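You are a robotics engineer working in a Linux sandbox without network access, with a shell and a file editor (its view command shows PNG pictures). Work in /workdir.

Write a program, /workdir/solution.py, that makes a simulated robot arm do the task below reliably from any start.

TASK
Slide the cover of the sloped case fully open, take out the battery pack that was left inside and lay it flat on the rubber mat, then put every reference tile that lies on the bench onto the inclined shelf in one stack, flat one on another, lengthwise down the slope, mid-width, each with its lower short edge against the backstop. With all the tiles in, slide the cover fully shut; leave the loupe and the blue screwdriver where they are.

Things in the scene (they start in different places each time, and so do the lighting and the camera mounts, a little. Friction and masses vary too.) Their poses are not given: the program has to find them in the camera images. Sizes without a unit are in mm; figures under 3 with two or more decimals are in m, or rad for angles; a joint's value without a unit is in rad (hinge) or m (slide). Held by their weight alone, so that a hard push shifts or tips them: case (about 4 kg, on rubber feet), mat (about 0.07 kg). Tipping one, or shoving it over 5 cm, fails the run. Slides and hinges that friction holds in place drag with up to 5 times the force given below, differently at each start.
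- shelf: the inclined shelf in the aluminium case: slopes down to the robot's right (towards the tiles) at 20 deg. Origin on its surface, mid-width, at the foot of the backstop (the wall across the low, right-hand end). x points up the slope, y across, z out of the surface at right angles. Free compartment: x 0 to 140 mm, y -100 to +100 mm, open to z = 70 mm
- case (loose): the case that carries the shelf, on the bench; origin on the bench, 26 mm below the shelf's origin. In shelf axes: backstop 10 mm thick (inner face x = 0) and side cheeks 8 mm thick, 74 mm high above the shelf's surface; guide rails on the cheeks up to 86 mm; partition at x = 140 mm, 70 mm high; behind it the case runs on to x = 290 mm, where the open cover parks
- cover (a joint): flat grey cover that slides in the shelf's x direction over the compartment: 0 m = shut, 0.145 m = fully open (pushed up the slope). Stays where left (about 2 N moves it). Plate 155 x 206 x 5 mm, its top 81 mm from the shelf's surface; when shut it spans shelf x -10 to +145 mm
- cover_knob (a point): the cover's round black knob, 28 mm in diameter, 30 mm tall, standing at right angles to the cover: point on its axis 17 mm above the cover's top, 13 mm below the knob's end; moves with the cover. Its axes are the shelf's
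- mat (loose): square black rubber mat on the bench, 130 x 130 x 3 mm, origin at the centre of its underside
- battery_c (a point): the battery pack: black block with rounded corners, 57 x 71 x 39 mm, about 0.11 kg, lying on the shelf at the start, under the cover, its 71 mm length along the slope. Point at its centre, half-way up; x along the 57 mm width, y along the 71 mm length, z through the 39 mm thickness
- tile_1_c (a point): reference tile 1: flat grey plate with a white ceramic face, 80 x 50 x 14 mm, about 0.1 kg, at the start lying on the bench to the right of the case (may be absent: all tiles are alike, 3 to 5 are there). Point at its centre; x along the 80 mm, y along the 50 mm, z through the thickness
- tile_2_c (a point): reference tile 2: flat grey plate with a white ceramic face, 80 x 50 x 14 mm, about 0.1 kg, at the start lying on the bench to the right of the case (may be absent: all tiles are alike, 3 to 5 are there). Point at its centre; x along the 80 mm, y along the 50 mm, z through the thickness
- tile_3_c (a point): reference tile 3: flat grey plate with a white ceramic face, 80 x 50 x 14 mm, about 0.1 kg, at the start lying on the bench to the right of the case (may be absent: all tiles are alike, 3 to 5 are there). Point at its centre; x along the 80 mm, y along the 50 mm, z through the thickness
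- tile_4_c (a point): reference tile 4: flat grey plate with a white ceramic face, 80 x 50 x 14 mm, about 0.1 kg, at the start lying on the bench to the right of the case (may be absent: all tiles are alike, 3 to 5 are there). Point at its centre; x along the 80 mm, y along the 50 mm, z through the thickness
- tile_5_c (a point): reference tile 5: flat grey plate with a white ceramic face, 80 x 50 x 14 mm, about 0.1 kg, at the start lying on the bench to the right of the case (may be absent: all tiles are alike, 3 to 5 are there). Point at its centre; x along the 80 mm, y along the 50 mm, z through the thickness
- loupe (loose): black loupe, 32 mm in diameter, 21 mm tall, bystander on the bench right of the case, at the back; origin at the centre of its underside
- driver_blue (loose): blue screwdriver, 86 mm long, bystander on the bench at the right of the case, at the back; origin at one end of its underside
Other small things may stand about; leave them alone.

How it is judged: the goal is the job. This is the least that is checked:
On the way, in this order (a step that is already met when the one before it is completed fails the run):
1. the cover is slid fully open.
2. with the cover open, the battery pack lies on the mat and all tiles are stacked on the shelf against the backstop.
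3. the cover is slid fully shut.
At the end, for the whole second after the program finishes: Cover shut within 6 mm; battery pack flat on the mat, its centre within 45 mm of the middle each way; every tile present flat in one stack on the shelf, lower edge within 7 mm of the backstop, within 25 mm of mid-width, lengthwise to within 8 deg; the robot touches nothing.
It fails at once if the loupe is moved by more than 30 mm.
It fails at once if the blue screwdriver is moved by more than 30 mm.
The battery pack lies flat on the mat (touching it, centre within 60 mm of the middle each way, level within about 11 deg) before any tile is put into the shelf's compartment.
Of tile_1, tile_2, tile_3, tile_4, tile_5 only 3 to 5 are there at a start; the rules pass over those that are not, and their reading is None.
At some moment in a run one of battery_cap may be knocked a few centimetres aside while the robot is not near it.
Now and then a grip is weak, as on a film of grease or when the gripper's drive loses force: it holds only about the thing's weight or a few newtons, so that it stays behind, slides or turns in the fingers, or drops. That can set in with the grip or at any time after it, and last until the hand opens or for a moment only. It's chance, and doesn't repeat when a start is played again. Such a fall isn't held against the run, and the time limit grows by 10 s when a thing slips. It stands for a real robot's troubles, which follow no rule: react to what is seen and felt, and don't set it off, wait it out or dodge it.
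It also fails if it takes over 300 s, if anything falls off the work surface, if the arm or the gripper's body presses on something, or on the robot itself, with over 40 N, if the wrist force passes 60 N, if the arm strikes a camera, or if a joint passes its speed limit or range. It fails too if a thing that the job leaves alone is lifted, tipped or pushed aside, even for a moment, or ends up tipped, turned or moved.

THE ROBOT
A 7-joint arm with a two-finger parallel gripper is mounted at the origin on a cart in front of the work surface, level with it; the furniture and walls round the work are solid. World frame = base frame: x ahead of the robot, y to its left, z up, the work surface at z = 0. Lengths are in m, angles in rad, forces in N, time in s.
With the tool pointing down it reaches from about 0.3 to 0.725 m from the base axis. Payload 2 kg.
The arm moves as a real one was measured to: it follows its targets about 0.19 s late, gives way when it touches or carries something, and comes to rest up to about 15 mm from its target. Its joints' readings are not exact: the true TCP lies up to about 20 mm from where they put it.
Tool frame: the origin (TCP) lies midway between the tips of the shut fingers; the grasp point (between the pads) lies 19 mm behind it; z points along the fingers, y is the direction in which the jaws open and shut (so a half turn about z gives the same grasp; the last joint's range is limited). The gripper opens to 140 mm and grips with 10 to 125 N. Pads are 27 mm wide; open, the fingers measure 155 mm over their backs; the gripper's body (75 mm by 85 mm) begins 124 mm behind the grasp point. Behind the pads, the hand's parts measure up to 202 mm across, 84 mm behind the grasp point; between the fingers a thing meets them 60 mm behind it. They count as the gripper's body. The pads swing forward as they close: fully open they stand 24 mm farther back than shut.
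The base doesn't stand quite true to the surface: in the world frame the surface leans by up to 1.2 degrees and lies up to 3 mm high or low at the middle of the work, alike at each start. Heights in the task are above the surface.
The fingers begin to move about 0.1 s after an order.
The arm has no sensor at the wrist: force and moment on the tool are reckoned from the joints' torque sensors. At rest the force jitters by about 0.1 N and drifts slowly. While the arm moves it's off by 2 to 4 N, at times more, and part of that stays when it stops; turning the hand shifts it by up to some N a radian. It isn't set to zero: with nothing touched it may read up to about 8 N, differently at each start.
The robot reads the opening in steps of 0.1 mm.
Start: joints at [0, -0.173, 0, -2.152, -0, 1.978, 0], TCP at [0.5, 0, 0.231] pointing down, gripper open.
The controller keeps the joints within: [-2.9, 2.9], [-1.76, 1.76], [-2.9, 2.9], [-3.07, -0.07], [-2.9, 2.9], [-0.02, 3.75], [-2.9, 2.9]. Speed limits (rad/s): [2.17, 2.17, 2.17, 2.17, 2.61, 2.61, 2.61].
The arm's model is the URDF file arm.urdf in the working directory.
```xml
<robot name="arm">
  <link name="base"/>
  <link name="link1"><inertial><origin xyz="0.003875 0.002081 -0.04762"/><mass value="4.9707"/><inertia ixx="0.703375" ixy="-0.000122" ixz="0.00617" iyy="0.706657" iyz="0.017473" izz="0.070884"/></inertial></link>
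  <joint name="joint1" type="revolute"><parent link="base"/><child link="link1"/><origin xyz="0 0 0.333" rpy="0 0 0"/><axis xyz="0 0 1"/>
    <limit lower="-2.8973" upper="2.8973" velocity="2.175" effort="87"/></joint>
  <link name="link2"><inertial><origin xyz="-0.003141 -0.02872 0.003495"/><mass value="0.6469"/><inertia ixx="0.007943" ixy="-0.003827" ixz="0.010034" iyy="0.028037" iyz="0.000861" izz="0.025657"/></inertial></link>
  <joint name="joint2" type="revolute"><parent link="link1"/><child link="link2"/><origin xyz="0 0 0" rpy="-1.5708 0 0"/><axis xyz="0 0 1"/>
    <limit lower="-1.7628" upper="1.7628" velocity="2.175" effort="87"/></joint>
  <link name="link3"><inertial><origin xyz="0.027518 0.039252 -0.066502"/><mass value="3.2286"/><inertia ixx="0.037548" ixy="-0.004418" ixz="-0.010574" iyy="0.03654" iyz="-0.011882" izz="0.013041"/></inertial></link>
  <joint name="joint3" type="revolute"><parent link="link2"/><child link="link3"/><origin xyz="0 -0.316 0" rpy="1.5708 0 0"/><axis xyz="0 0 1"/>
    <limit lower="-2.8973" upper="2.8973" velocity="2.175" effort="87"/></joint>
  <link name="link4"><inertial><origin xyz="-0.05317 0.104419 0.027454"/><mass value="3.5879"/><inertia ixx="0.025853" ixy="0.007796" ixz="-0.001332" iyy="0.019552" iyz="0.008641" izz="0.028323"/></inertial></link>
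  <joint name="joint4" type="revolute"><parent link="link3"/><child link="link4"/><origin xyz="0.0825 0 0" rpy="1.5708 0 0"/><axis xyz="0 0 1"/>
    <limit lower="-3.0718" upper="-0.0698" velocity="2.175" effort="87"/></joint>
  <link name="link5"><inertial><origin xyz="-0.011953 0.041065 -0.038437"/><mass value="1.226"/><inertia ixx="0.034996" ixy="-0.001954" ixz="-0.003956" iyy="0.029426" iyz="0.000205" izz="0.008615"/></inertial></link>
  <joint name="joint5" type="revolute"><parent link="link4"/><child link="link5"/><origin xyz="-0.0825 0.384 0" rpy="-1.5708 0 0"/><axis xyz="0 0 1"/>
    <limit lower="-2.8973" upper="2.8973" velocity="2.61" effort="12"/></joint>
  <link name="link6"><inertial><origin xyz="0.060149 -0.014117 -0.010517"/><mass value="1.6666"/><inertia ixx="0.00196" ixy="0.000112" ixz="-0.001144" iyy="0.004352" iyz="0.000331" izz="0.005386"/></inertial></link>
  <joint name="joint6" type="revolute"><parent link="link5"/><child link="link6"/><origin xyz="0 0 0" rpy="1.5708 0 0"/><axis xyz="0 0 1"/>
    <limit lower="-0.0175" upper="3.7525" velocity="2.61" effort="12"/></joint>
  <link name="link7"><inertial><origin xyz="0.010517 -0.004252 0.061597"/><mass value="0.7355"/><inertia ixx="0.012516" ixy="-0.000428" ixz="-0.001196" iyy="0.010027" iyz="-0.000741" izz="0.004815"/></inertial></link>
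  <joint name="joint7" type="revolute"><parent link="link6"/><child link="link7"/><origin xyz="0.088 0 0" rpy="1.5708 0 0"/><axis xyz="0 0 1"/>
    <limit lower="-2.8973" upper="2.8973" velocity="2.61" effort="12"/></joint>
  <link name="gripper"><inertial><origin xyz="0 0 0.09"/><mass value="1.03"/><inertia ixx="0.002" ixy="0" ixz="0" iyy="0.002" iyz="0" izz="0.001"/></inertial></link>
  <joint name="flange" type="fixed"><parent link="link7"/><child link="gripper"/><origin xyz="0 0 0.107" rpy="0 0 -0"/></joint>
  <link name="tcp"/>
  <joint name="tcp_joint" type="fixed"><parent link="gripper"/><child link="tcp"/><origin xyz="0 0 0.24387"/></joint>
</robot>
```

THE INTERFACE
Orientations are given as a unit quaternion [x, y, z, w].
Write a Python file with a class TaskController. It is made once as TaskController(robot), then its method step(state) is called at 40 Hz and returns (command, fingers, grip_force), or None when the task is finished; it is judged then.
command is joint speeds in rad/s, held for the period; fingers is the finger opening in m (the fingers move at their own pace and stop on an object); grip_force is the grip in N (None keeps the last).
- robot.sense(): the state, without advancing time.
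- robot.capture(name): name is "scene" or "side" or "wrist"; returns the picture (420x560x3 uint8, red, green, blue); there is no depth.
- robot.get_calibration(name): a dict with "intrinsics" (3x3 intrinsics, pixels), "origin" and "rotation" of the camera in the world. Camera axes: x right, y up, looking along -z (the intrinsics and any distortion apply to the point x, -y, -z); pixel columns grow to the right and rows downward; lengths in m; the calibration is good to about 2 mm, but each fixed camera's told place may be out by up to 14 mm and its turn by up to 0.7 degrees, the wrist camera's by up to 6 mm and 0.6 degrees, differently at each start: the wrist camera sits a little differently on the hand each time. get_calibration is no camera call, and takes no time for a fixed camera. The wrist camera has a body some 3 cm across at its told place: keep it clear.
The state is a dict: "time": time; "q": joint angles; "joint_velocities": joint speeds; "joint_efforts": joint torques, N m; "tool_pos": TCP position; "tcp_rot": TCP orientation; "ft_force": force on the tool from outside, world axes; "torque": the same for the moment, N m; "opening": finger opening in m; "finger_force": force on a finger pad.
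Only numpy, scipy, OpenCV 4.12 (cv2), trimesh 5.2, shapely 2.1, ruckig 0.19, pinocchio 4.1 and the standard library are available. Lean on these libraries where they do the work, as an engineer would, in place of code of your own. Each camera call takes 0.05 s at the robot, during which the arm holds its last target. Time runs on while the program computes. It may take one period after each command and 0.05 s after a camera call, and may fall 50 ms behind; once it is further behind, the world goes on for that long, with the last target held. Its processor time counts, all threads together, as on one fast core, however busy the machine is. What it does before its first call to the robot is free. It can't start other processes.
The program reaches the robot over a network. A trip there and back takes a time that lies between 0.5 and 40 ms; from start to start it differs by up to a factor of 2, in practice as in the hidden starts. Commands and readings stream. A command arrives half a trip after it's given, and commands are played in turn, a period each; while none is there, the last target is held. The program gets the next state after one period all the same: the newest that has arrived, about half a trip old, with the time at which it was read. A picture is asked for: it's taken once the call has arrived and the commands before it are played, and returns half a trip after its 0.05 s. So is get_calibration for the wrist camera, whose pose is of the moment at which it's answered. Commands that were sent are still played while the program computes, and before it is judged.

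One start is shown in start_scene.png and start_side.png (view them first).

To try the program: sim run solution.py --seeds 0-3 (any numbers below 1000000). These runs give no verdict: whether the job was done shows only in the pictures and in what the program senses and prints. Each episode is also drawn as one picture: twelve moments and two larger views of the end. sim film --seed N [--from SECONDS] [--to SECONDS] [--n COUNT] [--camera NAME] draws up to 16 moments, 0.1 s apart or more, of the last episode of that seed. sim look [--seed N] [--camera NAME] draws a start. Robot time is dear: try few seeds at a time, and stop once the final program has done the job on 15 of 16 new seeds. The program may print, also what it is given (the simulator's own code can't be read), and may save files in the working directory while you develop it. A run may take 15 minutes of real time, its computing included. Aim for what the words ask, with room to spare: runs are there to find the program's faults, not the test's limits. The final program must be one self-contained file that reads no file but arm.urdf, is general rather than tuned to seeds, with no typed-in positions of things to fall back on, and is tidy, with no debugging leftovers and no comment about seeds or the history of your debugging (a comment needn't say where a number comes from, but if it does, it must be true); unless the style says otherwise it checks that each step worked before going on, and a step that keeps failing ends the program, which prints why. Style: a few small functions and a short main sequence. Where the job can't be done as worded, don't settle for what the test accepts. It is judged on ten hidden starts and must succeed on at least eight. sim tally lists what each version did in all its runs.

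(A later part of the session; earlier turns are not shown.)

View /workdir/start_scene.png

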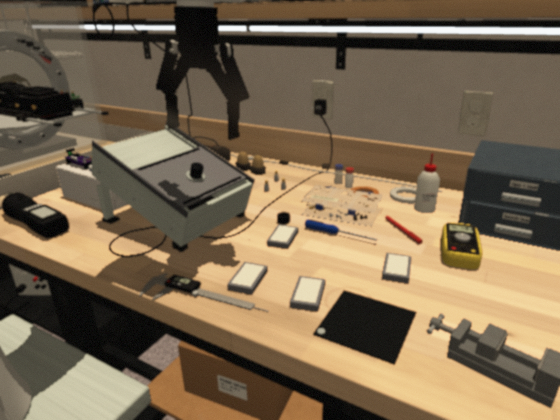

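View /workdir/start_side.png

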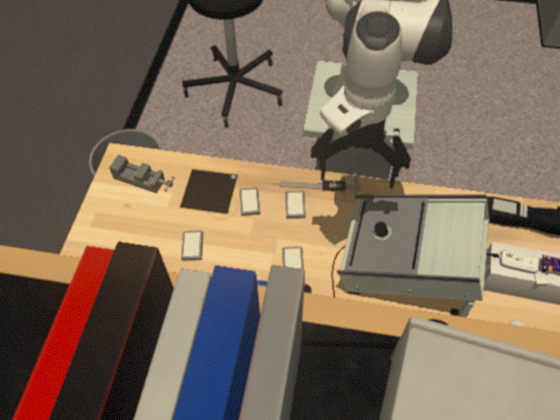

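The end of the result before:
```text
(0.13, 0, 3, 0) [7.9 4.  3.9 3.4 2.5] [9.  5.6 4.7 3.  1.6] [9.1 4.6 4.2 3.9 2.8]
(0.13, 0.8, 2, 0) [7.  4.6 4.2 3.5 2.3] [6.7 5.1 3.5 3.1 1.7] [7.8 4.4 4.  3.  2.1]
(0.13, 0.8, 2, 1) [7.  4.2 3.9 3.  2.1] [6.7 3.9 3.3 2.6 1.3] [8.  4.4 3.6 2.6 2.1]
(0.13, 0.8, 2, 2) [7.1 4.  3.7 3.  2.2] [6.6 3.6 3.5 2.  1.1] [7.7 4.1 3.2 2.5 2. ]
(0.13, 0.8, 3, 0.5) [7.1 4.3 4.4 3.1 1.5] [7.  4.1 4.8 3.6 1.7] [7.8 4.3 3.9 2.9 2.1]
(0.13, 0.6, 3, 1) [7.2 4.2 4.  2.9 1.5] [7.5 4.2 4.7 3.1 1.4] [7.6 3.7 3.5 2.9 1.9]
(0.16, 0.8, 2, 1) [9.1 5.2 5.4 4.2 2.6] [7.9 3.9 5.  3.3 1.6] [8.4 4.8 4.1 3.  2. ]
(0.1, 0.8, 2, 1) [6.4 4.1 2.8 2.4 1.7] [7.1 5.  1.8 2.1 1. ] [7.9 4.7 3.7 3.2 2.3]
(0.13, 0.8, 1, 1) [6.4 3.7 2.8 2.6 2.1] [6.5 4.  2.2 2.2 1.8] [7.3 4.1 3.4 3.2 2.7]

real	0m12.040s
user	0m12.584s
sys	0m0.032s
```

```bash
cd /workdir; sed -i 's/def run(lag,ff,ki,ke,fs,delay,nd=4,v0=.01)/def run(lag,ff,ki,ke,kp,nd,v0,fs,delay)/; s/c=ref+lag\*v+I+np.linalg.solve(K,/c=ref+kp*e+I+np.linalg.solve(K,lag*Dm@v+/' servo.py; cat > t.py <<'E'
from servo import *
from multiprocessing import Pool
import itertools
def f(a):
    r=np.array([run(*a,fs,d).mean(0) for fs,d in((1,3),(.6,5),(1.4,4))]); return r.mean(),a,r.ravel()
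with Pool(4) as p: rs=p.map(f,list(itertools.product([1],[.6,.9],[1,2.5],[0,1.5,4],[0,.5,1],[3,4,5],[.01])))
for r in sorted(rs,key=lambda r:r[0])[:25]: print(round(r[0],2),*r[1:])
E
OMP_NUM_THREADS=1 python t.py
```

```text
2.16 (1, 0.6, 1, 4, 1, 5, 0.01) [3.6 1.2 1.1 1.  0.9 5.  1.8 2.3 1.8 1.  5.3 1.9 2.  1.7 1.6]
2.28 (1, 0.6, 1, 1.5, 1, 5, 0.01) [3.6 1.3 1.3 1.2 1.1 5.1 2.4 2.2 1.6 1.  5.3 2.1 2.1 1.9 1.8]
2.29 (1, 0.9, 1, 1.5, 1, 5, 0.01) [3.5 1.4 1.5 1.4 1.3 5.1 2.3 3.4 2.5 1.6 4.6 1.5 1.4 1.4 1.3]
2.31 (1, 0.6, 2.5, 4, 1, 5, 0.01) [3.7 1.6 1.4 1.1 0.8 5.5 1.7 3.  2.4 1.4 5.7 2.1 2.  1.3 1.1]
2.33 (1, 0.9, 1, 0, 1, 5, 0.01) [3.5 1.6 1.5 1.5 1.4 5.2 3.2 2.6 1.3 1.1 4.9 1.9 1.8 1.8 1.7]
2.39 (1, 0.6, 1, 4, 0.5, 5, 0.01) [4.2 1.4 1.3 1.2 1.1 5.5 2.6 2.  0.7 0.4 6.2 2.9 2.4 2.1 1.8]
2.41 (1, 0.6, 2.5, 1.5, 1, 5, 0.01) [3.8 1.9 1.8 1.5 1.2 5.4 2.2 2.7 1.9 1.1 5.7 2.2 2.2 1.5 1.2]
2.43 (1, 0.6, 1, 4, 1, 4, 0.01) [3.8 1.2 1.1 0.9 0.9 6.4 2.2 2.5 2.3 1.1 6.8 2.1 2.  1.7 1.6]
2.44 (1, 0.9, 2.5, 0, 1, 5, 0.01) [3.7 1.7 1.8 1.7 1.5 5.4 2.9 3.  1.7 1.  5.3 1.9 2.  1.9 1.3]
2.48 (1, 0.6, 1, 0, 1, 5, 0.01) [3.7 1.5 1.5 1.5 1.4 5.4 3.  2.5 1.6 1.4 5.4 2.2 2.1 2.1 2.1]
2.52 (1, 0.9, 1, 1.5, 0.5, 5, 0.01) [4.2 1.8 1.9 1.8 1.7 5.7 3.2 2.9 1.2 0.9 5.2 2.3 1.8 1.7 1.6]
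2.53 (1, 0.6, 2.5, 0, 1, 5, 0.01) [3.9 2.  2.  1.8 1.3 5.4 2.8 2.6 1.4 0.8 5.8 2.4 2.2 1.9 1.5]
2.53 (1, 0.9, 1, 4, 0.5, 5, 0.01) [4.3 1.6 1.7 1.6 1.4 5.8 2.8 3.6 2.4 1.9 5.  1.8 1.4 1.4 1.3]
2.58 (1, 0.9, 2.5, 1.5, 1, 5, 0.01) [3.6 1.5 1.8 1.5 1.2 6.2 2.1 4.1 2.9 2.3 5.  1.6 2.1 1.4 1.2]
2.59 (1, 0.6, 1, 1.5, 1, 4, 0.01) [3.9 1.3 1.4 1.3 1.2 6.3 2.9 2.4 2.  1.2 6.8 2.3 2.2 2.  1.8]
2.61 (1, 0.6, 2.5, 4, 0.5, 5, 0.01) [4.4 1.9 2.  1.6 1.2 6.2 2.4 3.2 1.  0.7 6.6 2.6 2.  1.7 1.3]
2.64 (1, 0.6, 1, 1.5, 0.5, 5, 0.01) [4.3 1.7 1.6 1.5 1.3 5.5 3.2 2.2 1.1 1.1 6.3 3.  2.5 2.3 2. ]
2.65 (1, 0.6, 2.5, 4, 1, 4, 0.01) [3.8 1.4 1.3 0.9 0.8 7.1 2.2 3.2 3.  1.8 7.4 2.1 2.2 1.4 1.1]
2.7 (1, 0.6, 2.5, 1.5, 1, 4, 0.01) [4.  1.4 1.5 1.2 1.  6.9 2.9 3.1 2.5 1.5 7.2 2.3 2.2 1.4 1.3]
2.71 (1, 0.9, 1, 1.5, 1, 4, 0.01) [3.6 1.5 1.5 1.4 1.3 5.8 2.6 3.6 3.5 2.  6.1 2.  2.2 1.9 1.7]
2.74 (1, 0.9, 1, 0, 1, 4, 0.01) [3.8 1.7 1.5 1.5 1.4 6.  3.8 2.8 1.8 1.3 6.4 2.4 2.3 2.2 2.2]
2.75 (1, 0.6, 2.5, 1.5, 0.5, 5, 0.01) [4.6 1.9 2.  1.8 1.3 6.4 3.1 3.4 0.9 0.8 6.7 2.6 2.2 1.9 1.6]
2.75 (1, 0.6, 1, 4, 0.5, 4, 0.01) [4.4 1.5 1.4 1.3 1.2 6.9 3.4 1.9 1.1 0.7 7.6 3.5 2.5 2.2 1.8]
2.79 (1, 0.6, 2.5, 0, 1, 4, 0.01) [4.1 1.4 1.5 1.4 1.  6.9 3.7 3.  1.9 1.  7.5 2.4 2.5 2.  1.5]
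2.83 (1, 0.6, 1, 0, 1, 4, 0.01) [4.  1.5 1.4 1.4 1.3 6.5 3.5 2.8 2.  1.6 7.  2.5 2.4 2.4 2.2]
```

```bash
cd /workdir; cat > p1.py <<'E'
"""Open the case, move the battery to the mat, stack the tiles on the shelf, shut the case.

Things are found by fitting edge models to wrist pictures; the last millimetres are felt.
Poses are 4x4 matrices in metres. Whatever takes time is a generator of joint-speed commands.
"""
from collections import deque

import cv2
import numpy as np
import pinocchio as pin
from scipy.spatial.transform import Rotation

cv2.setNumThreads(1)

DT = 0.025
TILE = np.array([0.080, 0.050, 0.014])
BATTERY = np.array([0.071, 0.057, 0.039])
MAT = np.array([0.130, 0.130, 0.003])
SLOPE, SHELF_HEIGHT = 20, 0.026
COVER_TRAVEL, COVER_TOP, KNOB_X = 0.145, 0.081, 0.056


class Failure(Exception):
    """A step that cannot be completed."""


def pose(x=0, y=0, z=0, roll=0, pitch=0, yaw=0):
    """Pose from a position and angles in degrees."""
    T = np.eye(4)
    T[:3, :3] = Rotation.from_euler("xyz", [roll, pitch, yaw], degrees=True).as_matrix()
    T[:3, 3] = x, y, z
    return T


def moved(T, step):
    """T shifted by step[:3] and turned about its origin by the rotation vector step[3:]."""
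    T = T.copy()
    T[:3, :3] = pin.exp3(step[3:]) @ T[:3, :3]
    T[:3, 3] += step[:3]
    return T


def gap(A, B):
    """The step that takes pose A to pose B."""
    return np.r_[B[:3, 3] - A[:3, 3], pin.log3(B[:3, :3] @ A[:3, :3].T)]


def yaw_of(T):
    """Heading of the x axis in degrees, give or take a half turn."""
    return (np.degrees(np.arctan2(T[1, 0], T[0, 0])) + 90) % 180 - 90


def tilt_of(T):
    return np.degrees(np.arccos(min(1, abs(T[2, 2]))))


inv, norm = np.linalg.inv, np.linalg.norm
DOWN = pose(roll=180)


# ---------------------------------------------------------------- edge models
# A model is an array of (point, direction, facing) rows. Seen from above, the brighter side
# of an edge is on its left; the edge shows only while `facing` points towards the camera.

def line(a, b, count, facing=(0, 0, 1)):
    a, b = np.array(a, float), np.array(b, float)
    return np.array([(a + (b - a) * (i + 1) / (count + 1), (b - a) / norm(b - a), facing)
                     for i in range(count)])


def corners(length, width, z, x=0):
    return np.array([(x + i * length / 2, j * width / 2, z)
                     for i, j in ((1, 1), (-1, 1), (-1, -1), (1, -1), (1, 1))])


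def polygon(points, count):
    return np.concatenate([line(a, b, count) for a, b in zip(points, points[1:])])


def circle(x, z, radius):
    return np.array([(x + radius * np.cos(a), radius * np.sin(a), z)
                     for a in np.linspace(0, 2 * np.pi, 17)])


def dark_box(size, count):
    """Outline of a dark box, origin in the middle of its underside."""
    top, drop, rows = corners(*size), np.array([0, 0, size[2]]), []
    for b, a in zip(top, top[1:]):
        outward = (a + b) * (1, 1, 0)
        rows += [line(a, b, count, -outward), line(a - drop, b - drop, count, outward)]
    return np.concatenate(rows)


def mirrored(*lines):
    """The lines together with their mirror images in y."""
    rows = np.concatenate(lines)
    return np.concatenate([rows, rows * [(1, -1, 1), (-1, 1, -1), (1, -1, 1)]])


FACE_EDGES = polygon(corners(0.070, 0.040, TILE[2]), 8)
PLATE_EDGES = dark_box(TILE, 8)
BATTERY_EDGES = dark_box(BATTERY, 6)
MAT_EDGES = dark_box(MAT, 8)
CASE_EDGES = mirrored(
    line((-0.010, 0.109, 0.086), (0.290, 0.109, 0.086), 16),
    line((0.290, 0.104, 0.074), (-0.010, 0.104, 0.074), 16),
    line((-0.010, 0.104, 0.086), (-0.010, 0.109, 0.086), 3),
    line((0.290, 0.109, 0.086), (0.290, 0.104, 0.086), 3))
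COVER_EDGES = np.concatenate([
    *(line((x - s * 0.003, -s * 0.09, 0.082), (x - s * 0.003, s * 0.09, 0.082), 8)
      for x in (-0.0025, 0.1375) for s in (1, -1)),
    polygon(circle(KNOB_X, 0.082, 0.022), 1),
    polygon(circle(KNOB_X, COVER_TOP + 0.030, 0.014)[::-1], 1)])
FINGER_EDGES = mirrored(
    line((0.0135, 0.070, 0.024), (-0.0135, 0.070, 0.024), 8),
    line((0.0135, 0.070, 0.070), (0.0135, 0.070, 0.024), 8),
    line((-0.0135, 0.070, 0.024), (-0.0135, 0.076, 0.024), 3))


# --------------------------------------------------------------------- vision

class View:
    """A picture and the pose of the camera (x right, y down, z ahead) that took it."""

    def __init__(self, picture, intrinsics, camera):
        self.K, self.camera = intrinsics, camera
        self.grey = picture.astype(np.float32).mean(2)
        smooth = cv2.GaussianBlur(self.grey, (0, 0), 0.6)
        du, dv = (cv2.Scharr(smooth, -1, *d, scale=1 / 32) for d in ((1, 0), (0, 1)))
        self.field = np.dstack([du, dv, 1.2 + 0.03 * smooth])  # gradient, least that is an edge
        strong, angle = np.hypot(du, dv) > self.field[..., 2], np.arctan2(dv, du)
        self.near_edge = np.array([  # per gradient direction
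            cv2.dilate(np.uint8(strong & (np.cos(angle - k * np.pi / 8) > 0.95)), np.ones((4, 4)))
            for k in range(16)])
        self.near_edge[:, [0, -1]] = self.near_edge[:, :, [0, -1]] = 0

    def project(self, model, T, shifts=np.zeros(3)):
        """Pixels, angles of the bright side and visibility of the edges, per world shift of T."""
        C = inv(self.camera) @ T
        point, along, facing = np.float32(model @ C[:3, :3].T).transpose(1, 0, 2)
        point = point + np.float32(C[:3, 3] + shifts @ self.camera[:3, :3])[..., None, :]
        ray = point[..., :2] / point[..., 2:]
        along = along[:, :2] - ray * along[:, 2:]
        return (ray * self.K[0, 0] + self.K[:2, 2], np.arctan2(-along[..., 0], along[..., 1]),
                np.einsum("...ij,ij->...i", point, facing) < 0)

    def match(self, model, T, reach):
        """Pixels, normals, distances to the nearest picture edges (inf: none), visibility."""
        pixel, angle, visible = self.project(model, T)
        normal = np.c_[np.cos(angle), np.sin(angle)]
        steps = np.arange(-reach - 1, reach + 2)
        probes = np.float32(pixel[:, None] + steps[:, None] * normal[:, None])
        field = cv2.remap(self.field, probes, None, cv2.INTER_CUBIC)
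        rise = np.einsum("nsi,ni->ns", field[..., :2], normal)
        edge = (rise > field[..., 2]) & (rise > 0.85 * norm(field[..., :2], axis=2))
        before, peak, after = rise[:, :-2], rise[:, 1:-1], rise[:, 2:]
        offset = steps[1:-1] + (after - before) / np.maximum(4 * peak - 2 * (before + after), 1e-6)
        offset[~(edge[:, 1:-1] & (peak >= before) & (peak > after) & visible[:, None])] = np.inf
        return pixel, normal, offset[np.arange(len(model)), abs(offset).argmin(1)], visible

    def fit(self, model, guess, height=0.02, tilt=0.02):
        """Refine a pose whose height and tilt are known to about the given m and rad.

        Returns the share of the model's edges that the picture confirms, and the pose."""
        prior = np.kron(np.eye(2), guess[:3, :3].T) / np.c_[[0.05, 0.05, height, tilt, tilt, 0.5]]
        T = guess
        for reach, scatter in ((6, 3), (5, 2), (4, 1.5), (3, 1), (2, 0.6), (2, 0.5)):
            pixel, normal, offset, _ = self.match(model, T, reach)
            J = np.transpose([((self.project(model, moved(T, d))[0] - pixel) * normal).sum(1) / 1e-3
                              for d in np.eye(6) * 1e-3])
            weight = 1 / (1 + (offset / scatter / 2) ** 2) / max(scatter, 1)
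            miss = np.r_[weight * np.nan_to_num(offset, posinf=0), prior @ gap(T, guess)]
            T = moved(T, np.linalg.lstsq(np.r_[weight[:, None] * J, prior], miss, rcond=None)[0])
        *_, offset, visible = self.match(model, T, 2)
        return np.sum(abs(offset) < 1) / max(visible.sum(), 1), T

    def find(self, model, plane, span, turns, least, tries=6, **slack):
        """Poses, best first, at which the model shows within +-span (x, y) on the plane."""
        x, y = (a.ravel() for a in np.meshgrid(*(np.arange(-s, s + 1e-6, 0.004) for s in span)))
        shifts = np.c_[x, y] @ plane[:3, :2].T
        votes = np.zeros((len(turns), len(x)))
        for row, turn in zip(votes, turns):
            pixel, angle, visible = self.project(model, plane @ turn, shifts)
            u, v = (np.clip(pixel[..., i] + 0.5, 0, self.grey.shape[1 - i] - 1).astype(int)
                    for i in (0, 1))
            hit = self.near_edge[np.rint(angle * 8 / np.pi).astype(int), v, u]
            row[:] = (hit & visible).sum(1) / np.maximum(visible.sum(1), 1)
        fits, found = [], []
        for _ in range(tries):
            i, j = np.unravel_index(votes.argmax(), votes.shape)
            fits.append(self.fit(model, plane @ pose(x[j], y[j]) @ turns[i], **slack))
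            votes[:, np.hypot(x - x[j], y - y[j]) < 0.007] = 0
        for share, T in sorted(fits, key=lambda f: -f[0]):
            if share >= least and all(norm(gap(T, other)[:3]) > 0.03 for _, other in found):
                found.append((share, T))
        return found


E
cat > viz.py <<'E'
import cv2,numpy as np
np.set_printoptions(linewidth=200,suppress=True,precision=1)
from scipy.spatial.transform import Rotation
def fmt(T): return np.r_[T[:3,3]*1000,Rotation.from_matrix(T[:3,:3]).as_euler('xyz',degrees=True)].round(1)
def big(im,s=2): return cv2.resize((255*(im[...,::-1]/255)**.7).astype('u1'),None,fx=s,fy=s,interpolation=cv2.INTER_CUBIC)
def draw(im,V,model,T,s=2):
    px,n,o,vis=V.match(model,T,2)
    for p,a,b in zip(px,o,vis):
        if b: cv2.circle(im,tuple(int(k) for k in (p+.5)*s),1+s//2,(0,255,0) if abs(a)<1 else (0,0,255),-1)
def mont(f,ims,c):
    ims=list(ims)
    while len(ims)%c: ims.append(ims[0]*0)
    cv2.imwrite(f,np.vstack([np.hstack(ims[i:i+c]) for i in range(0,len(ims),c)]))
E
cat > t.py <<'E'
from p1 import *
from viz import *
import pickle,glob,time
log,v=pickle.load(open(glob.glob('d/ex1*')[0],'rb'))
def mk(p,q):
    T=np.eye(4);T[:3,3]=p;T[:3,:3]=Rotation.from_quat(q).as_matrix();return T
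K=v[2][2]['intrinsics']; H=[mk(a[3]['tool_pos'],a[3]['tcp_rot']) for a in v]
mount=inv(H[2])@mk(v[2][2]['origin'],v[2][2]['rotation'])@DOWN
def cal(im):
    f=View(im,K,mount).find(FINGER_EDGES,DOWN,(.012,.012),[pose()],.3,tilt=.005)[0]; print('fing',round(f[0],2),fmt(DOWN@f[1])); return DOWN@inv(f[1])@mount
for i in (2,7,9,10,3): m=cal(v[i][1])
ims=[]
for im,h,m in [(v[i][1],H[i],m) for i in (2,3,4,7,9,10)]+[(cv2.imread(f'pics/look_{i}.png')[...,::-1],H[2],None) for i in range(6,29,2)]:
    if m is None: m=cal(im)
    t=time.time(); V=View(im,K,h@m); b=big(im); print('--',time.time()-t)
    for n,mod,pl,sp,tu,tr in (('tile',FACE_EDGES,pose(.5,-.25),(.2,.25),[pose(yaw=a) for a in range(-90,90,9)],30),('mat',MAT_EDGES,pose(.5,-.25),(.2,.25),[pose(yaw=a) for a in range(-45,45,5)],6),('case',np.r_[CASE_EDGES[::2],COVER_EDGES],pose(.53,0.03,.026),(.1,.1),[pose(pitch=-20,yaw=a) for a in range(66,115,3)],6)):
        t=time.time()
        for s,T in V.find(mod,pl,sp,tu,.4,tr):
            print(n,round(s,2),fmt(T),round(time.time()-t,2)); draw(b,V,mod,T)
    ims.append(b)
mont('a.png',ims[:6],2)
E
python t.py
```

View /workdir/a.png

```text
fing 0.92 [ 3.1  3.1  2.7 -0.1 -0.1  0.4]
fing 0.89 [ 3.1  3.   3.  -0.1 -0.1  0.5]
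fing 0.84 [ 3.   3.1  2.7 -0.1 -0.1  0.3]
fing 0.92 [ 3.1  3.1  2.7 -0.  -0.1  0.4]
fing 0.92 [ 3.1  3.1  2.8 -0.  -0.1  0.4]
-- 0.035531044006347656
tile 1.0 [ 428.2 -276.2   -2.6    0.5   -0.2  -15.6] 0.59
tile 0.78 [ 585.7 -149.    -0.2    0.3   -0.     1.2] 0.59
tile 0.66 [ 600.6 -400.4    4.4   -0.    -0.1    0.8] 0.59
tile 0.59 [ 347.6 -105.6   22.1   -0.     0.1   -0.2] 0.59
tile 0.56 [ 621.5 -349.5   -2.9    0.     0.1   -0.1] 0.59
tile 0.53 [ 409.  -295.3  -17.2    0.1   -0.3   75.8] 0.59
tile 0.44 [324.6 -42.7  -7.6   0.   -0.1 -86.4] 0.59
tile 0.44 [348.  -73.3  22.9  -0.    0.1  -0.1] 0.59
case 0.47 [537.4  21.7  38.    0.5 -19.1  95.9] 0.3
-- 0.01913762092590332
tile 0.97 [ 422.8 -274.    -6.9    0.2    0.   -15.3] 0.58
tile 0.97 [ 580.9 -150.    -6.1   -0.1   -0.2   -2.8] 0.58
tile 0.72 [ 592.7 -402.8   -6.5   -0.1    0.     1.6] 0.58
tile 0.53 [ 699.5 -372.    -5.8   -0.     0.1  -41.3] 0.58
tile 0.53 [549.9 -94.1  33.    0.    0.2 -90.5] 0.58
tile 0.5 [ 515.5 -367.8    7.1   -0.    -0.    -3.5] 0.58
tile 0.5 [588.   -5.2  15.5   0.1   0.2 -87.6] 0.58
tile 0.47 [ 412.4 -217.4   19.4    0.1    0.   -12.5] 0.58
tile 0.47 [ 392.7 -266.2   -9.9    0.1    0.   -16.5] 0.58
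tile 0.47 [603.5   7.7 -20.5   0.   -0.2 -85.6] 0.58
tile 0.44 [572.7 -60.3 -17.4   0.    0.1   5.8] 0.58
tile 0.44 [ 582.5 -170.4   26.8   -0.2   -0.1   84.6] 0.58
mat 1.0 [ 414.4 -389.6    6.6   -0.2   -0.3   -4.7] 0.94
mat 0.41 [ 416.9 -358.1    5.9   -0.1    0.    -4.7] 0.94
-- 0.016521930694580078
tile 1.0 [ 424.8 -270.5   -1.5    0.8   -0.2  -15. ] 0.6
tile 1.0 [ 598.8 -395.2    3.7    0.4   -0.6    1.8] 0.6
tile 1.0 [ 582.5 -146.1   -1.1   -0.1   -0.9   -3. ] 0.6
tile 0.47 [ 645.6 -198.4   -4.7   -0.2    0.2  -86.5] 0.6
tile 0.47 [392.7  -8.7   3.3  -0.    0.    6.2] 0.6
tile 0.41 [669.9 -42.9  13.4   0.2   0.2  -4.5] 0.6
tile 0.41 [ 541.5 -134.2   -8.7    0.     0.   -87.8] 0.6
tile 0.41 [ 493.5 -299.8    7.8    0.     0.   -12.5] 0.6
tile 0.41 [ 627.5 -288.4   16.8   -0.2   -0.3   -9.1] 0.6
tile 0.41 [365.3 -66.7 -12.6  -0.   -0.  -86.7] 0.61
mat 0.53 [ 415.4 -385.2    7.1   -0.1   -0.3   -4.6] 0.99
mat 0.47 [497.7 -37.9  -1.9  -0.2  -0.2   6.4] 0.99
-- 0.013973474502563477
tile 0.53 [314.7 -37.9 -28.    0.3  -0.1 -88.6] 0.56
tile 0.5 [456.3  -0.9  -0.    0.    0.    6. ] 0.56
tile 0.47 [641.3  -4.6  -0.9  -0.   -0.   10.8] 0.56
tile 0.47 [668.3 -39.    7.8  -0.   -0.  -88.6] 0.56
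tile 0.44 [376.3 -19.2 -16.1  -0.   -0.1   3.3] 0.56
tile 0.41 [683.2   3.4  -2.8  -0.    0.   10.6] 0.56
case 0.72 [538.4  22.2  37.2  -0.6 -18.9  96.2] 0.27
-- 0.013798236846923828
tile 1.0 [ 426.8 -278.8   -4.3    0.5   -0.1  -16. ] 0.53
tile 1.0 [ 584.6 -155.7   -1.5    0.3   -0.2   -3.9] 0.53
tile 0.5 [ 665.5 -138.6  -11.1   -0.     0.2  -54.1] 0.53
tile 0.5 [ 605.8 -216.8   -0.2    0.1   -0.1  -91.3] 0.53
tile 0.47 [386.7 -48.8   0.1  -0.    0.    8.6] 0.53
tile 0.47 [399.4 -45.4 -28.1  -0.   -0.2  10.6] 0.53
tile 0.44 [397.9 -19.   -3.8   0.   -0.    6.3] 0.53
tile 0.41 [ 350.6 -127.4   -1.4    0.     0.   -85.3] 0.53
case 0.58 [539.3  17.   33.3   0.7 -17.4  95.3] 0.27
-- 0.01377725601196289
tile 0.88 [ 575.8 -154.4   -3.3    0.2   -0.2   -3.2] 0.53
tile 0.53 [ 350.5 -234.9  -11.1    0.1    0.2  -52.6] 0.53
tile 0.5 [330.5 -42.4 -21.9   0.1   0.  -78.5] 0.53
tile 0.47 [ 341.4 -105.    -2.4    0.    -0.   -90.7] 0.53
tile 0.47 [391.7 -57.5 -28.1  -0.   -0.2   5.6] 0.53
tile 0.44 [646.5  -7.1 -32.4  -0.   -0.    9.8] 0.53
tile 0.41 [334.4 -79.4 -28.8   0.3  -0.  -81.2] 0.53
tile 0.41 [315.2  -0.8 -14.5   0.2  -0.  -91. ] 0.53
tile 0.41 [ 406.  -217.2    4.2   -0.1    0.    -7.6] 0.53
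case 0.78 [534.5  19.   35.5  -0.9 -19.5  95.8] 0.27
fing 0.79 [ 4.1  3.2 -0.8 -0.  -0.1 -0.7]
-- 0.013628482818603516
tile 1.0 [ 432.6 -140.    -5.     0.3   -0.1  -10.5] 0.51
tile 1.0 [ 588.8 -142.1    0.2    0.2   -0.1    7.1] 0.51
tile 1.0 [ 450.1 -269.3   -6.8    0.5   -0.     9.4] 0.51
tile 0.78 [ 590.  -261.9   -3.9    0.4   -0.2    4.7] 0.51
tile 0.59 [549.7 -69.1  39.   -0.   -0.1 -87.9] 0.51
tile 0.56 [453.  -96.8 -14.7   0.1  -0.1  -7.2] 0.51
tile 0.53 [473.8  -0.4  -8.6  -0.    0.   -5.4] 0.52
tile 0.5 [322.1 -43.8 -16.6   0.1  -0.1 -88.1] 0.52
tile 0.41 [320.2  -5.6 -22.3   0.1   0.  -89.9] 0.52
mat 0.53 [ 616.3 -179.6   -1.3    0.2   -0.1    5.8] 0.83
mat 0.53 [ 430.2 -385.4    5.9   -0.    -0.1   -4.2] 0.83
mat 0.41 [ 428.2 -298.8   18.7   -0.5    0.2    5.6] 0.83
case 0.53 [539.    6.2  36.1   0.2 -19.5  85.1] 0.25
fing 1.0 [-1.3  1.8 -3.7 -0.  -0.1  0.3]
-- 0.013596534729003906
tile 1.0 [ 600.5 -134.1   -1.7    0.2   -0.3   -4.7] 0.49
tile 1.0 [ 432.  -138.9   -8.     0.3   -0.     3.5] 0.49
tile 0.97 [ 583.7 -119.8   35.1   -0.3    0.    -4.6] 0.5
tile 0.72 [321.2   3.  -22.    0.1  -0.1 -89.9] 0.5
tile 0.62 [ 589.3 -399.8    2.9    0.    -0.   -13.3] 0.5
tile 0.59 [ 595.7 -278.    -7.6    0.2   -0.1   15.4] 0.5
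tile 0.53 [322.1 -42.1 -17.8   0.1  -0.1 -87.6] 0.5
tile 0.5 [559.3 -65.4   2.2  -0.   -0.  -96.8] 0.5
tile 0.47 [ 621.2 -345.9   -3.3   -0.1   -0.    82. ] 0.5
tile 0.47 [ 393.4 -121.1    5.3    0.    -0.   -84.5] 0.5
tile 0.44 [ 570.9 -249.5   17.3   -0.1    0.   -77.5] 0.5
tile 0.41 [301.8 -84.3 -31.8   0.1  -0.2   5.5] 0.5
mat 0.53 [ 627.3 -100.4   -1.1   -0.     0.    -5.5] 0.78
case 0.41 [558.9  25.5  42.6  -0.1 -19.6  84.6] 0.28
fing 0.92 [-4.6  3.4 -1.6 -0.  -0.1 -0.5]
-- 0.014427423477172852
tile 1.0 [ 430.7 -274.9   -7.1    0.4   -0.    11.5] 0.53
tile 0.97 [ 432.2 -252.6   23.5   -1.    -0.2   12.1] 0.53
tile 0.75 [ 594.8 -144.     2.6    0.    -0.   -16.8] 0.53
tile 0.66 [323.4 -57.8 -63.7  -0.   -0.4   4.1] 0.53
tile 0.56 [321.8 -41.9 -15.9   0.1  -0.1 -86.9] 0.53
tile 0.56 [ 605.2 -403.6    2.7    0.    -0.   -15.7] 0.53
tile 0.47 [ 622.2 -336.6    8.9    0.1   -0.3  -89.2] 0.53
tile 0.47 [ 417.6 -299.5  -18.6    0.     0.4  -79.8] 0.53
tile 0.44 [346.2 -67.7 -15.6   0.    0.1 -84.6] 0.53
tile 0.41 [492.    0.7  -5.1   0.    0.   -2.3] 0.53
mat 0.47 [ 420.3 -390.9    6.1    0.    -0.    -4.5] 0.89
case 0.44 [552.8  20.3  34.9   0.8 -18.3  87.7] 0.26
fing 1.0 [ 0.5  3.5  5.3 -0.  -0.1  0.1]
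-- 0.013764619827270508
tile 1.0 [ 419.1 -133.9   -6.7    0.4   -0.    -0.3] 0.52
tile 1.0 [ 420.1 -283.1   -7.2    0.4   -0.     9.3] 0.53
tile 0.81 [ 597.5 -148.5    1.3    0.1   -0.    -5.1] 0.53
tile 0.72 [ 421.6 -263.7   17.4   -1.    -0.1   10.1] 0.53
tile 0.69 [ 582.2 -144.    31.5   -0.    -0.3   -6.7] 0.53
tile 0.66 [ 600.8 -282.2  -12.9   -0.     0.1   12.2] 0.53
tile 0.62 [ 414.  -114.9   44.5    0.2   -0.1    0.1] 0.53
tile 0.56 [323.3 -41.6 -13.    0.1  -0.1 -87.4] 0.53
tile 0.56 [ 403.7 -311.4  -36.3    0.     0.7  -81. ] 0.53
tile 0.53 [ 582.  -269.5   24.5    0.3   -0.1  -75.7] 0.53
tile 0.5 [390.4 -72.6 -17.8   0.1   0.1 -87.6] 0.53
tile 0.47 [333.6 -68.2  -2.    0.   -0.1   5. ] 0.53
tile 0.44 [ 324.3 -145.1   13.7   -0.     0.1    3.5] 0.53
mat 0.47 [ 433.7 -387.2    8.    -0.    -0.2   -2.3] 0.83
mat 0.41 [ 619.4 -195.5   -2.3   -0.1    0.2   -2.7] 0.83
case 0.48 [547.2  13.5  38.3   0.1 -18.5  88.7] 0.27
fing 0.95 [ 0.5  0.4  2.3 -0.  -0.1  0.2]
-- 0.014823675155639648
tile 1.0 [ 451.2 -267.4   -7.8    0.4   -0.    14. ] 0.52
tile 0.88 [ 582.9 -277.    -9.9    0.2   -0.1   -9. ] 0.52
tile 0.88 [ 586.  -152.1   -0.6    0.2   -0.1   16.8] 0.52
tile 0.84 [ 566.3 -247.    32.3   -0.6    0.3  -10.1] 0.52
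tile 0.78 [ 574.  -139.5   24.4   -0.3   -0.    16.4] 0.52
tile 0.66 [ 598.5 -398.4    1.4    0.     0.     1.4] 0.52
tile 0.62 [ 450.7 -248.4   17.5   -0.9   -0.    15. ] 0.52
tile 0.56 [324.4 -41.2 -14.    0.1  -0.1 -87.6] 0.52
tile 0.44 [ 325.7 -140.4   14.4   -0.1    0.1    5.1] 0.52
tile 0.41 [485.6 -13.1 -23.   -0.    0.1  -9. ] 0.52
tile 0.41 [333.  -67.  -36.1   0.1  -0.2  -4.6] 0.52
mat 0.5 [ 425.6 -383.2    5.     0.    -0.2    2.6] 0.85
case 0.51 [550.7  40.   39.3   0.3 -19.4  86.6] 0.27
fing 0.92 [ 1.4  0.3  1.8 -0.  -0.1 -0.7]
-- 0.015695810317993164
tile 1.0 [ 428.1 -271.3   -7.4    0.6   -0.2   -9.5] 0.53
tile 1.0 [ 425.  -152.7   -8.3    0.3   -0.     5.1] 0.53
tile 0.88 [ 606.1 -151.     0.6    0.1   -0.2   -6.9] 0.53
tile 0.81 [ 590.1 -135.4   33.8   -0.1   -0.2   -6.9] 0.53
tile 0.69 [ 415.  -134.4   37.3   -0.3   -0.1    5.2] 0.53
tile 0.59 [ 438.5 -264.    25.6   -0.1   -0.4  -97.7] 0.53
tile 0.53 [321.9 -41.2 -18.4   0.1  -0.1 -87.9] 0.53
tile 0.5 [392.6 -34.6   5.7  -0.    0.  -88.6] 0.53
tile 0.47 [ 323.2 -126.8   15.5    0.1    0.1    6.4] 0.53
tile 0.44 [392.7 -87.7  -0.4  -0.   -0.  -91.4] 0.53
mat 0.53 [477.5 -61.8   0.7   0.1   0.    0.5] 0.83
mat 0.41 [ 439.1 -190.8   -7.6    0.1   -0.1    5. ] 0.83
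case 0.49 [543.2  31.3  34.9  -0.7 -19.8  94.3] 0.29
fing 0.89 [-0.7  3.3 -0.5  0.1 -0.   1. ]
-- 0.013497352600097656
tile 1.0 [ 422.  -267.4   -4.4    0.5    0.     7. ] 0.53
tile 1.0 [ 583.7 -138.4   -1.9    0.3   -0.3    8.7] 0.53
tile 0.97 [ 414.5 -134.7   -5.     0.2    0.1   15.5] 0.53
tile 0.97 [ 568.1 -124.1   34.3   -0.5    0.3    8.5] 0.54
tile 0.66 [ 406.8 -296.1  -24.9    0.2    0.5  -84.2] 0.54
tile 0.59 [320.4 -36.7 -11.5   0.1  -0.1 -87.7] 0.54
tile 0.59 [ 596.1 -268.2   -7.     0.1   -0.     0.8] 0.54
tile 0.53 [ 395.2 -202.3   -5.7   -0.     0.1  -81.4] 0.54
mat 0.5 [ 421.5 -380.    10.     0.    -0.1    2.5] 0.89
mat 0.44 [ 603.5 -104.3   -8.7    0.     0.     3. ] 0.89
mat 0.41 [ 565.3 -106.1   -7.7    0.     0.1    3.1] 0.89
case 0.56 [558.7   0.5  38.   -0.8 -19.6  93.1] 0.29
fing 1.0 [ 3.2 -2.3 -1.9 -0.  -0.1  0.2]
-- 0.015282869338989258
tile 1.0 [ 598.3 -140.9   -0.8    0.2   -0.4   -7. ] 0.55
tile 1.0 [ 423.7 -278.8   -4.4    0.5   -0.1   -2. ] 0.55
tile 1.0 [ 443.7 -149.3   -3.5    0.3   -0.    -1.7] 0.55
tile 0.97 [ 581.6 -125.5   35.9   -0.3    0.1   -7.3] 0.55
tile 0.78 [ 591.3 -288.   -14.4   -0.2    0.3    0.6] 0.55
tile 0.66 [ 406.8 -305.5  -24.6    0.1   -0.5   89.2] 0.55
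tile 0.59 [323.4 -41.7  -9.5   0.   -0.1 -87.1] 0.55
tile 0.59 [ 601.  -329.6   11.9    0.2   -0.3  -90.3] 0.55
tile 0.53 [ 628.  -377.1  -22.8   -0.1    0.2   -4.8] 0.55
tile 0.41 [317.9 -71.9 -31.2   0.2  -0.  -89.8] 0.55
tile 0.41 [306.  -77.9  -3.9   0.1  -0.    6.7] 0.55
mat 0.47 [ 437.4 -180.9   18.9   -0.2   -0.2   -0.6] 0.84
case 0.48 [559.3  20.6  33.7  -0.9 -19.3  93. ] 0.26
fing 0.97 [ 4.6  4.2 -1.4  0.  -0.1 -0.4]
-- 0.013819217681884766
tile 1.0 [ 441.1 -271.    -6.     0.5   -0.1   -0.7] 0.52
tile 0.88 [ 585.3 -268.1   -4.1    0.4   -0.3   -7.3] 0.53
tile 0.78 [ 607.4 -148.     2.4    0.1   -0.1   10.2] 0.53
tile 0.72 [ 437.8 -249.7   23.4   -1.    -0.    -0.6] 0.53
tile 0.62 [ 576.1 -246.3   26.9   -0.7    0.3   -9.3] 0.53
tile 0.62 [326.1 -41.3  -6.1   0.   -0.  -88.5] 0.53
tile 0.41 [306.7 -77.9  -6.4   0.   -0.    8. ] 0.53
mat 0.41 [ 608.3 -230.2    8.4    0.2   -0.1   -7.3] 0.79
mat 0.41 [ 634.5 -187.    -1.     0.2    0.     3.4] 0.79
case 0.57 [536.6  27.7  40.6  -0.1 -19.7  84.1] 0.26
fing 0.92 [-2.   0.9  4.8 -0.  -0.1 -0. ]
-- 0.014654159545898438
tile 1.0 [ 432.2 -263.3   -3.     0.5   -0.2  -11.3] 0.52
tile 1.0 [ 421.2 -152.    -5.8    0.3    0.    12.6] 0.52
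tile 1.0 [ 598.1 -134.4    0.3    0.3   -0.2   12.4] 0.52
tile 0.97 [ 582.5 -121.4   33.3   -0.7    0.3   12.1] 0.52
tile 0.81 [ 579.4 -264.    -1.     0.2   -0.3   -1.9] 0.52
tile 0.59 [322.9 -41.9 -14.7   0.1  -0.1 -87.9] 0.52
tile 0.56 [469.5  -4.8 -23.3   0.    0.1  -4.4] 0.52
tile 0.5 [ 628.2 -147.9  -28.6    0.     0.3  -78.2] 0.52
tile 0.47 [ 323.6 -148.7   10.    -0.1    0.     3.3] 0.52
tile 0.47 [ 597.1 -158.3  -39.7   -0.     0.5  -76.4] 0.52
tile 0.44 [ 319.2 -117.7    3.5   -0.     0.     6.8] 0.52
case 0.53 [539.4  42.7  39.    0.3 -19.3  85.7] 0.27
fing 0.97 [-0.2  5.2  3.3  0.  -0.  -0.3]
-- 0.014617919921875
tile 1.0 [ 433.4 -283.2   -7.6    0.4   -0.1   -0.1] 0.54
tile 1.0 [ 419.5 -145.2   -5.     0.3    0.1    1.6] 0.54
tile 1.0 [ 584.  -135.9   -1.7    0.3   -0.3    3.4] 0.54
tile 0.97 [ 569.4 -122.7   32.1   -0.5    0.3    3.3] 0.54
tile 0.66 [ 412.  -129.    36.1   -0.2   -0.1    2.2] 0.54
tile 0.62 [ 595.8 -262.6   -7.7    0.1   -0.     1.1] 0.54
tile 0.62 [ 606.  -400.6    0.3   -0.    -0.    -3.2] 0.54
tile 0.59 [320.5 -40.5 -15.3   0.1  -0.1 -87.5] 0.54
tile 0.56 [492.8 -16.9  -7.1   0.    0.   -3.4] 0.54
tile 0.47 [ 323.4 -140.9   19.6   -0.1    0.1    4.4] 0.54
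tile 0.41 [301.7 -82.8 -20.4   0.1  -0.2   6.9] 0.54
tile 0.41 [572.9 -36.6  -0.2  -0.   -0.    0.2] 0.54
mat 0.53 [ 419.1 -381.7    5.2   -0.    -0.1   -4.7] 0.81
mat 0.47 [ 621.8 -226.4   -7.7   -0.5    0.3    4.2] 0.81
mat 0.44 [591.2 -48.5   9.7  -0.1   0.   -2.8] 0.81
case 0.47 [555.7  40.9  39.9   0.8 -19.5  86.8] 0.26
fing 0.97 [ 2.4  2.9  1.8 -0.  -0.1 -0. ]
-- 0.013449668884277344
tile 1.0 [ 591.5 -136.    -1.9    0.2   -0.3    0. ] 0.55
tile 1.0 [ 424.2 -270.8   -4.2    0.4   -0.     8.2] 0.55
tile 1.0 [ 437.2 -139.8   -4.7    0.3    0.    12.4] 0.55
tile 0.97 [ 437.8 -126.8   25.5   -0.6   -0.    12.6] 0.55
tile 0.97 [ 425.9 -248.4   26.7   -1.1   -0.     8.8] 0.56
tile 0.72 [ 595.9 -296.3  -16.9   -0.3    0.5   -4.1] 0.56
tile 0.66 [ 563.3 -120.2   38.3   -0.3   -0.    -0.2] 0.56
tile 0.59 [ 563.9 -254.3   40.8   -0.7   -0.1   -3.3] 0.56
tile 0.56 [ 610.  -355.8  -14.6    0.2    0.3  -92.2] 0.56
tile 0.53 [322.2 -41.5 -10.8   0.1  -0.1 -87.7] 0.56
mat 0.41 [ 425.4 -180.4    0.2   -0.2   -0.1   12.7] 0.86
case 0.46 [558.1  10.7  36.6  -0.9 -19.1  95.3] 0.28
```

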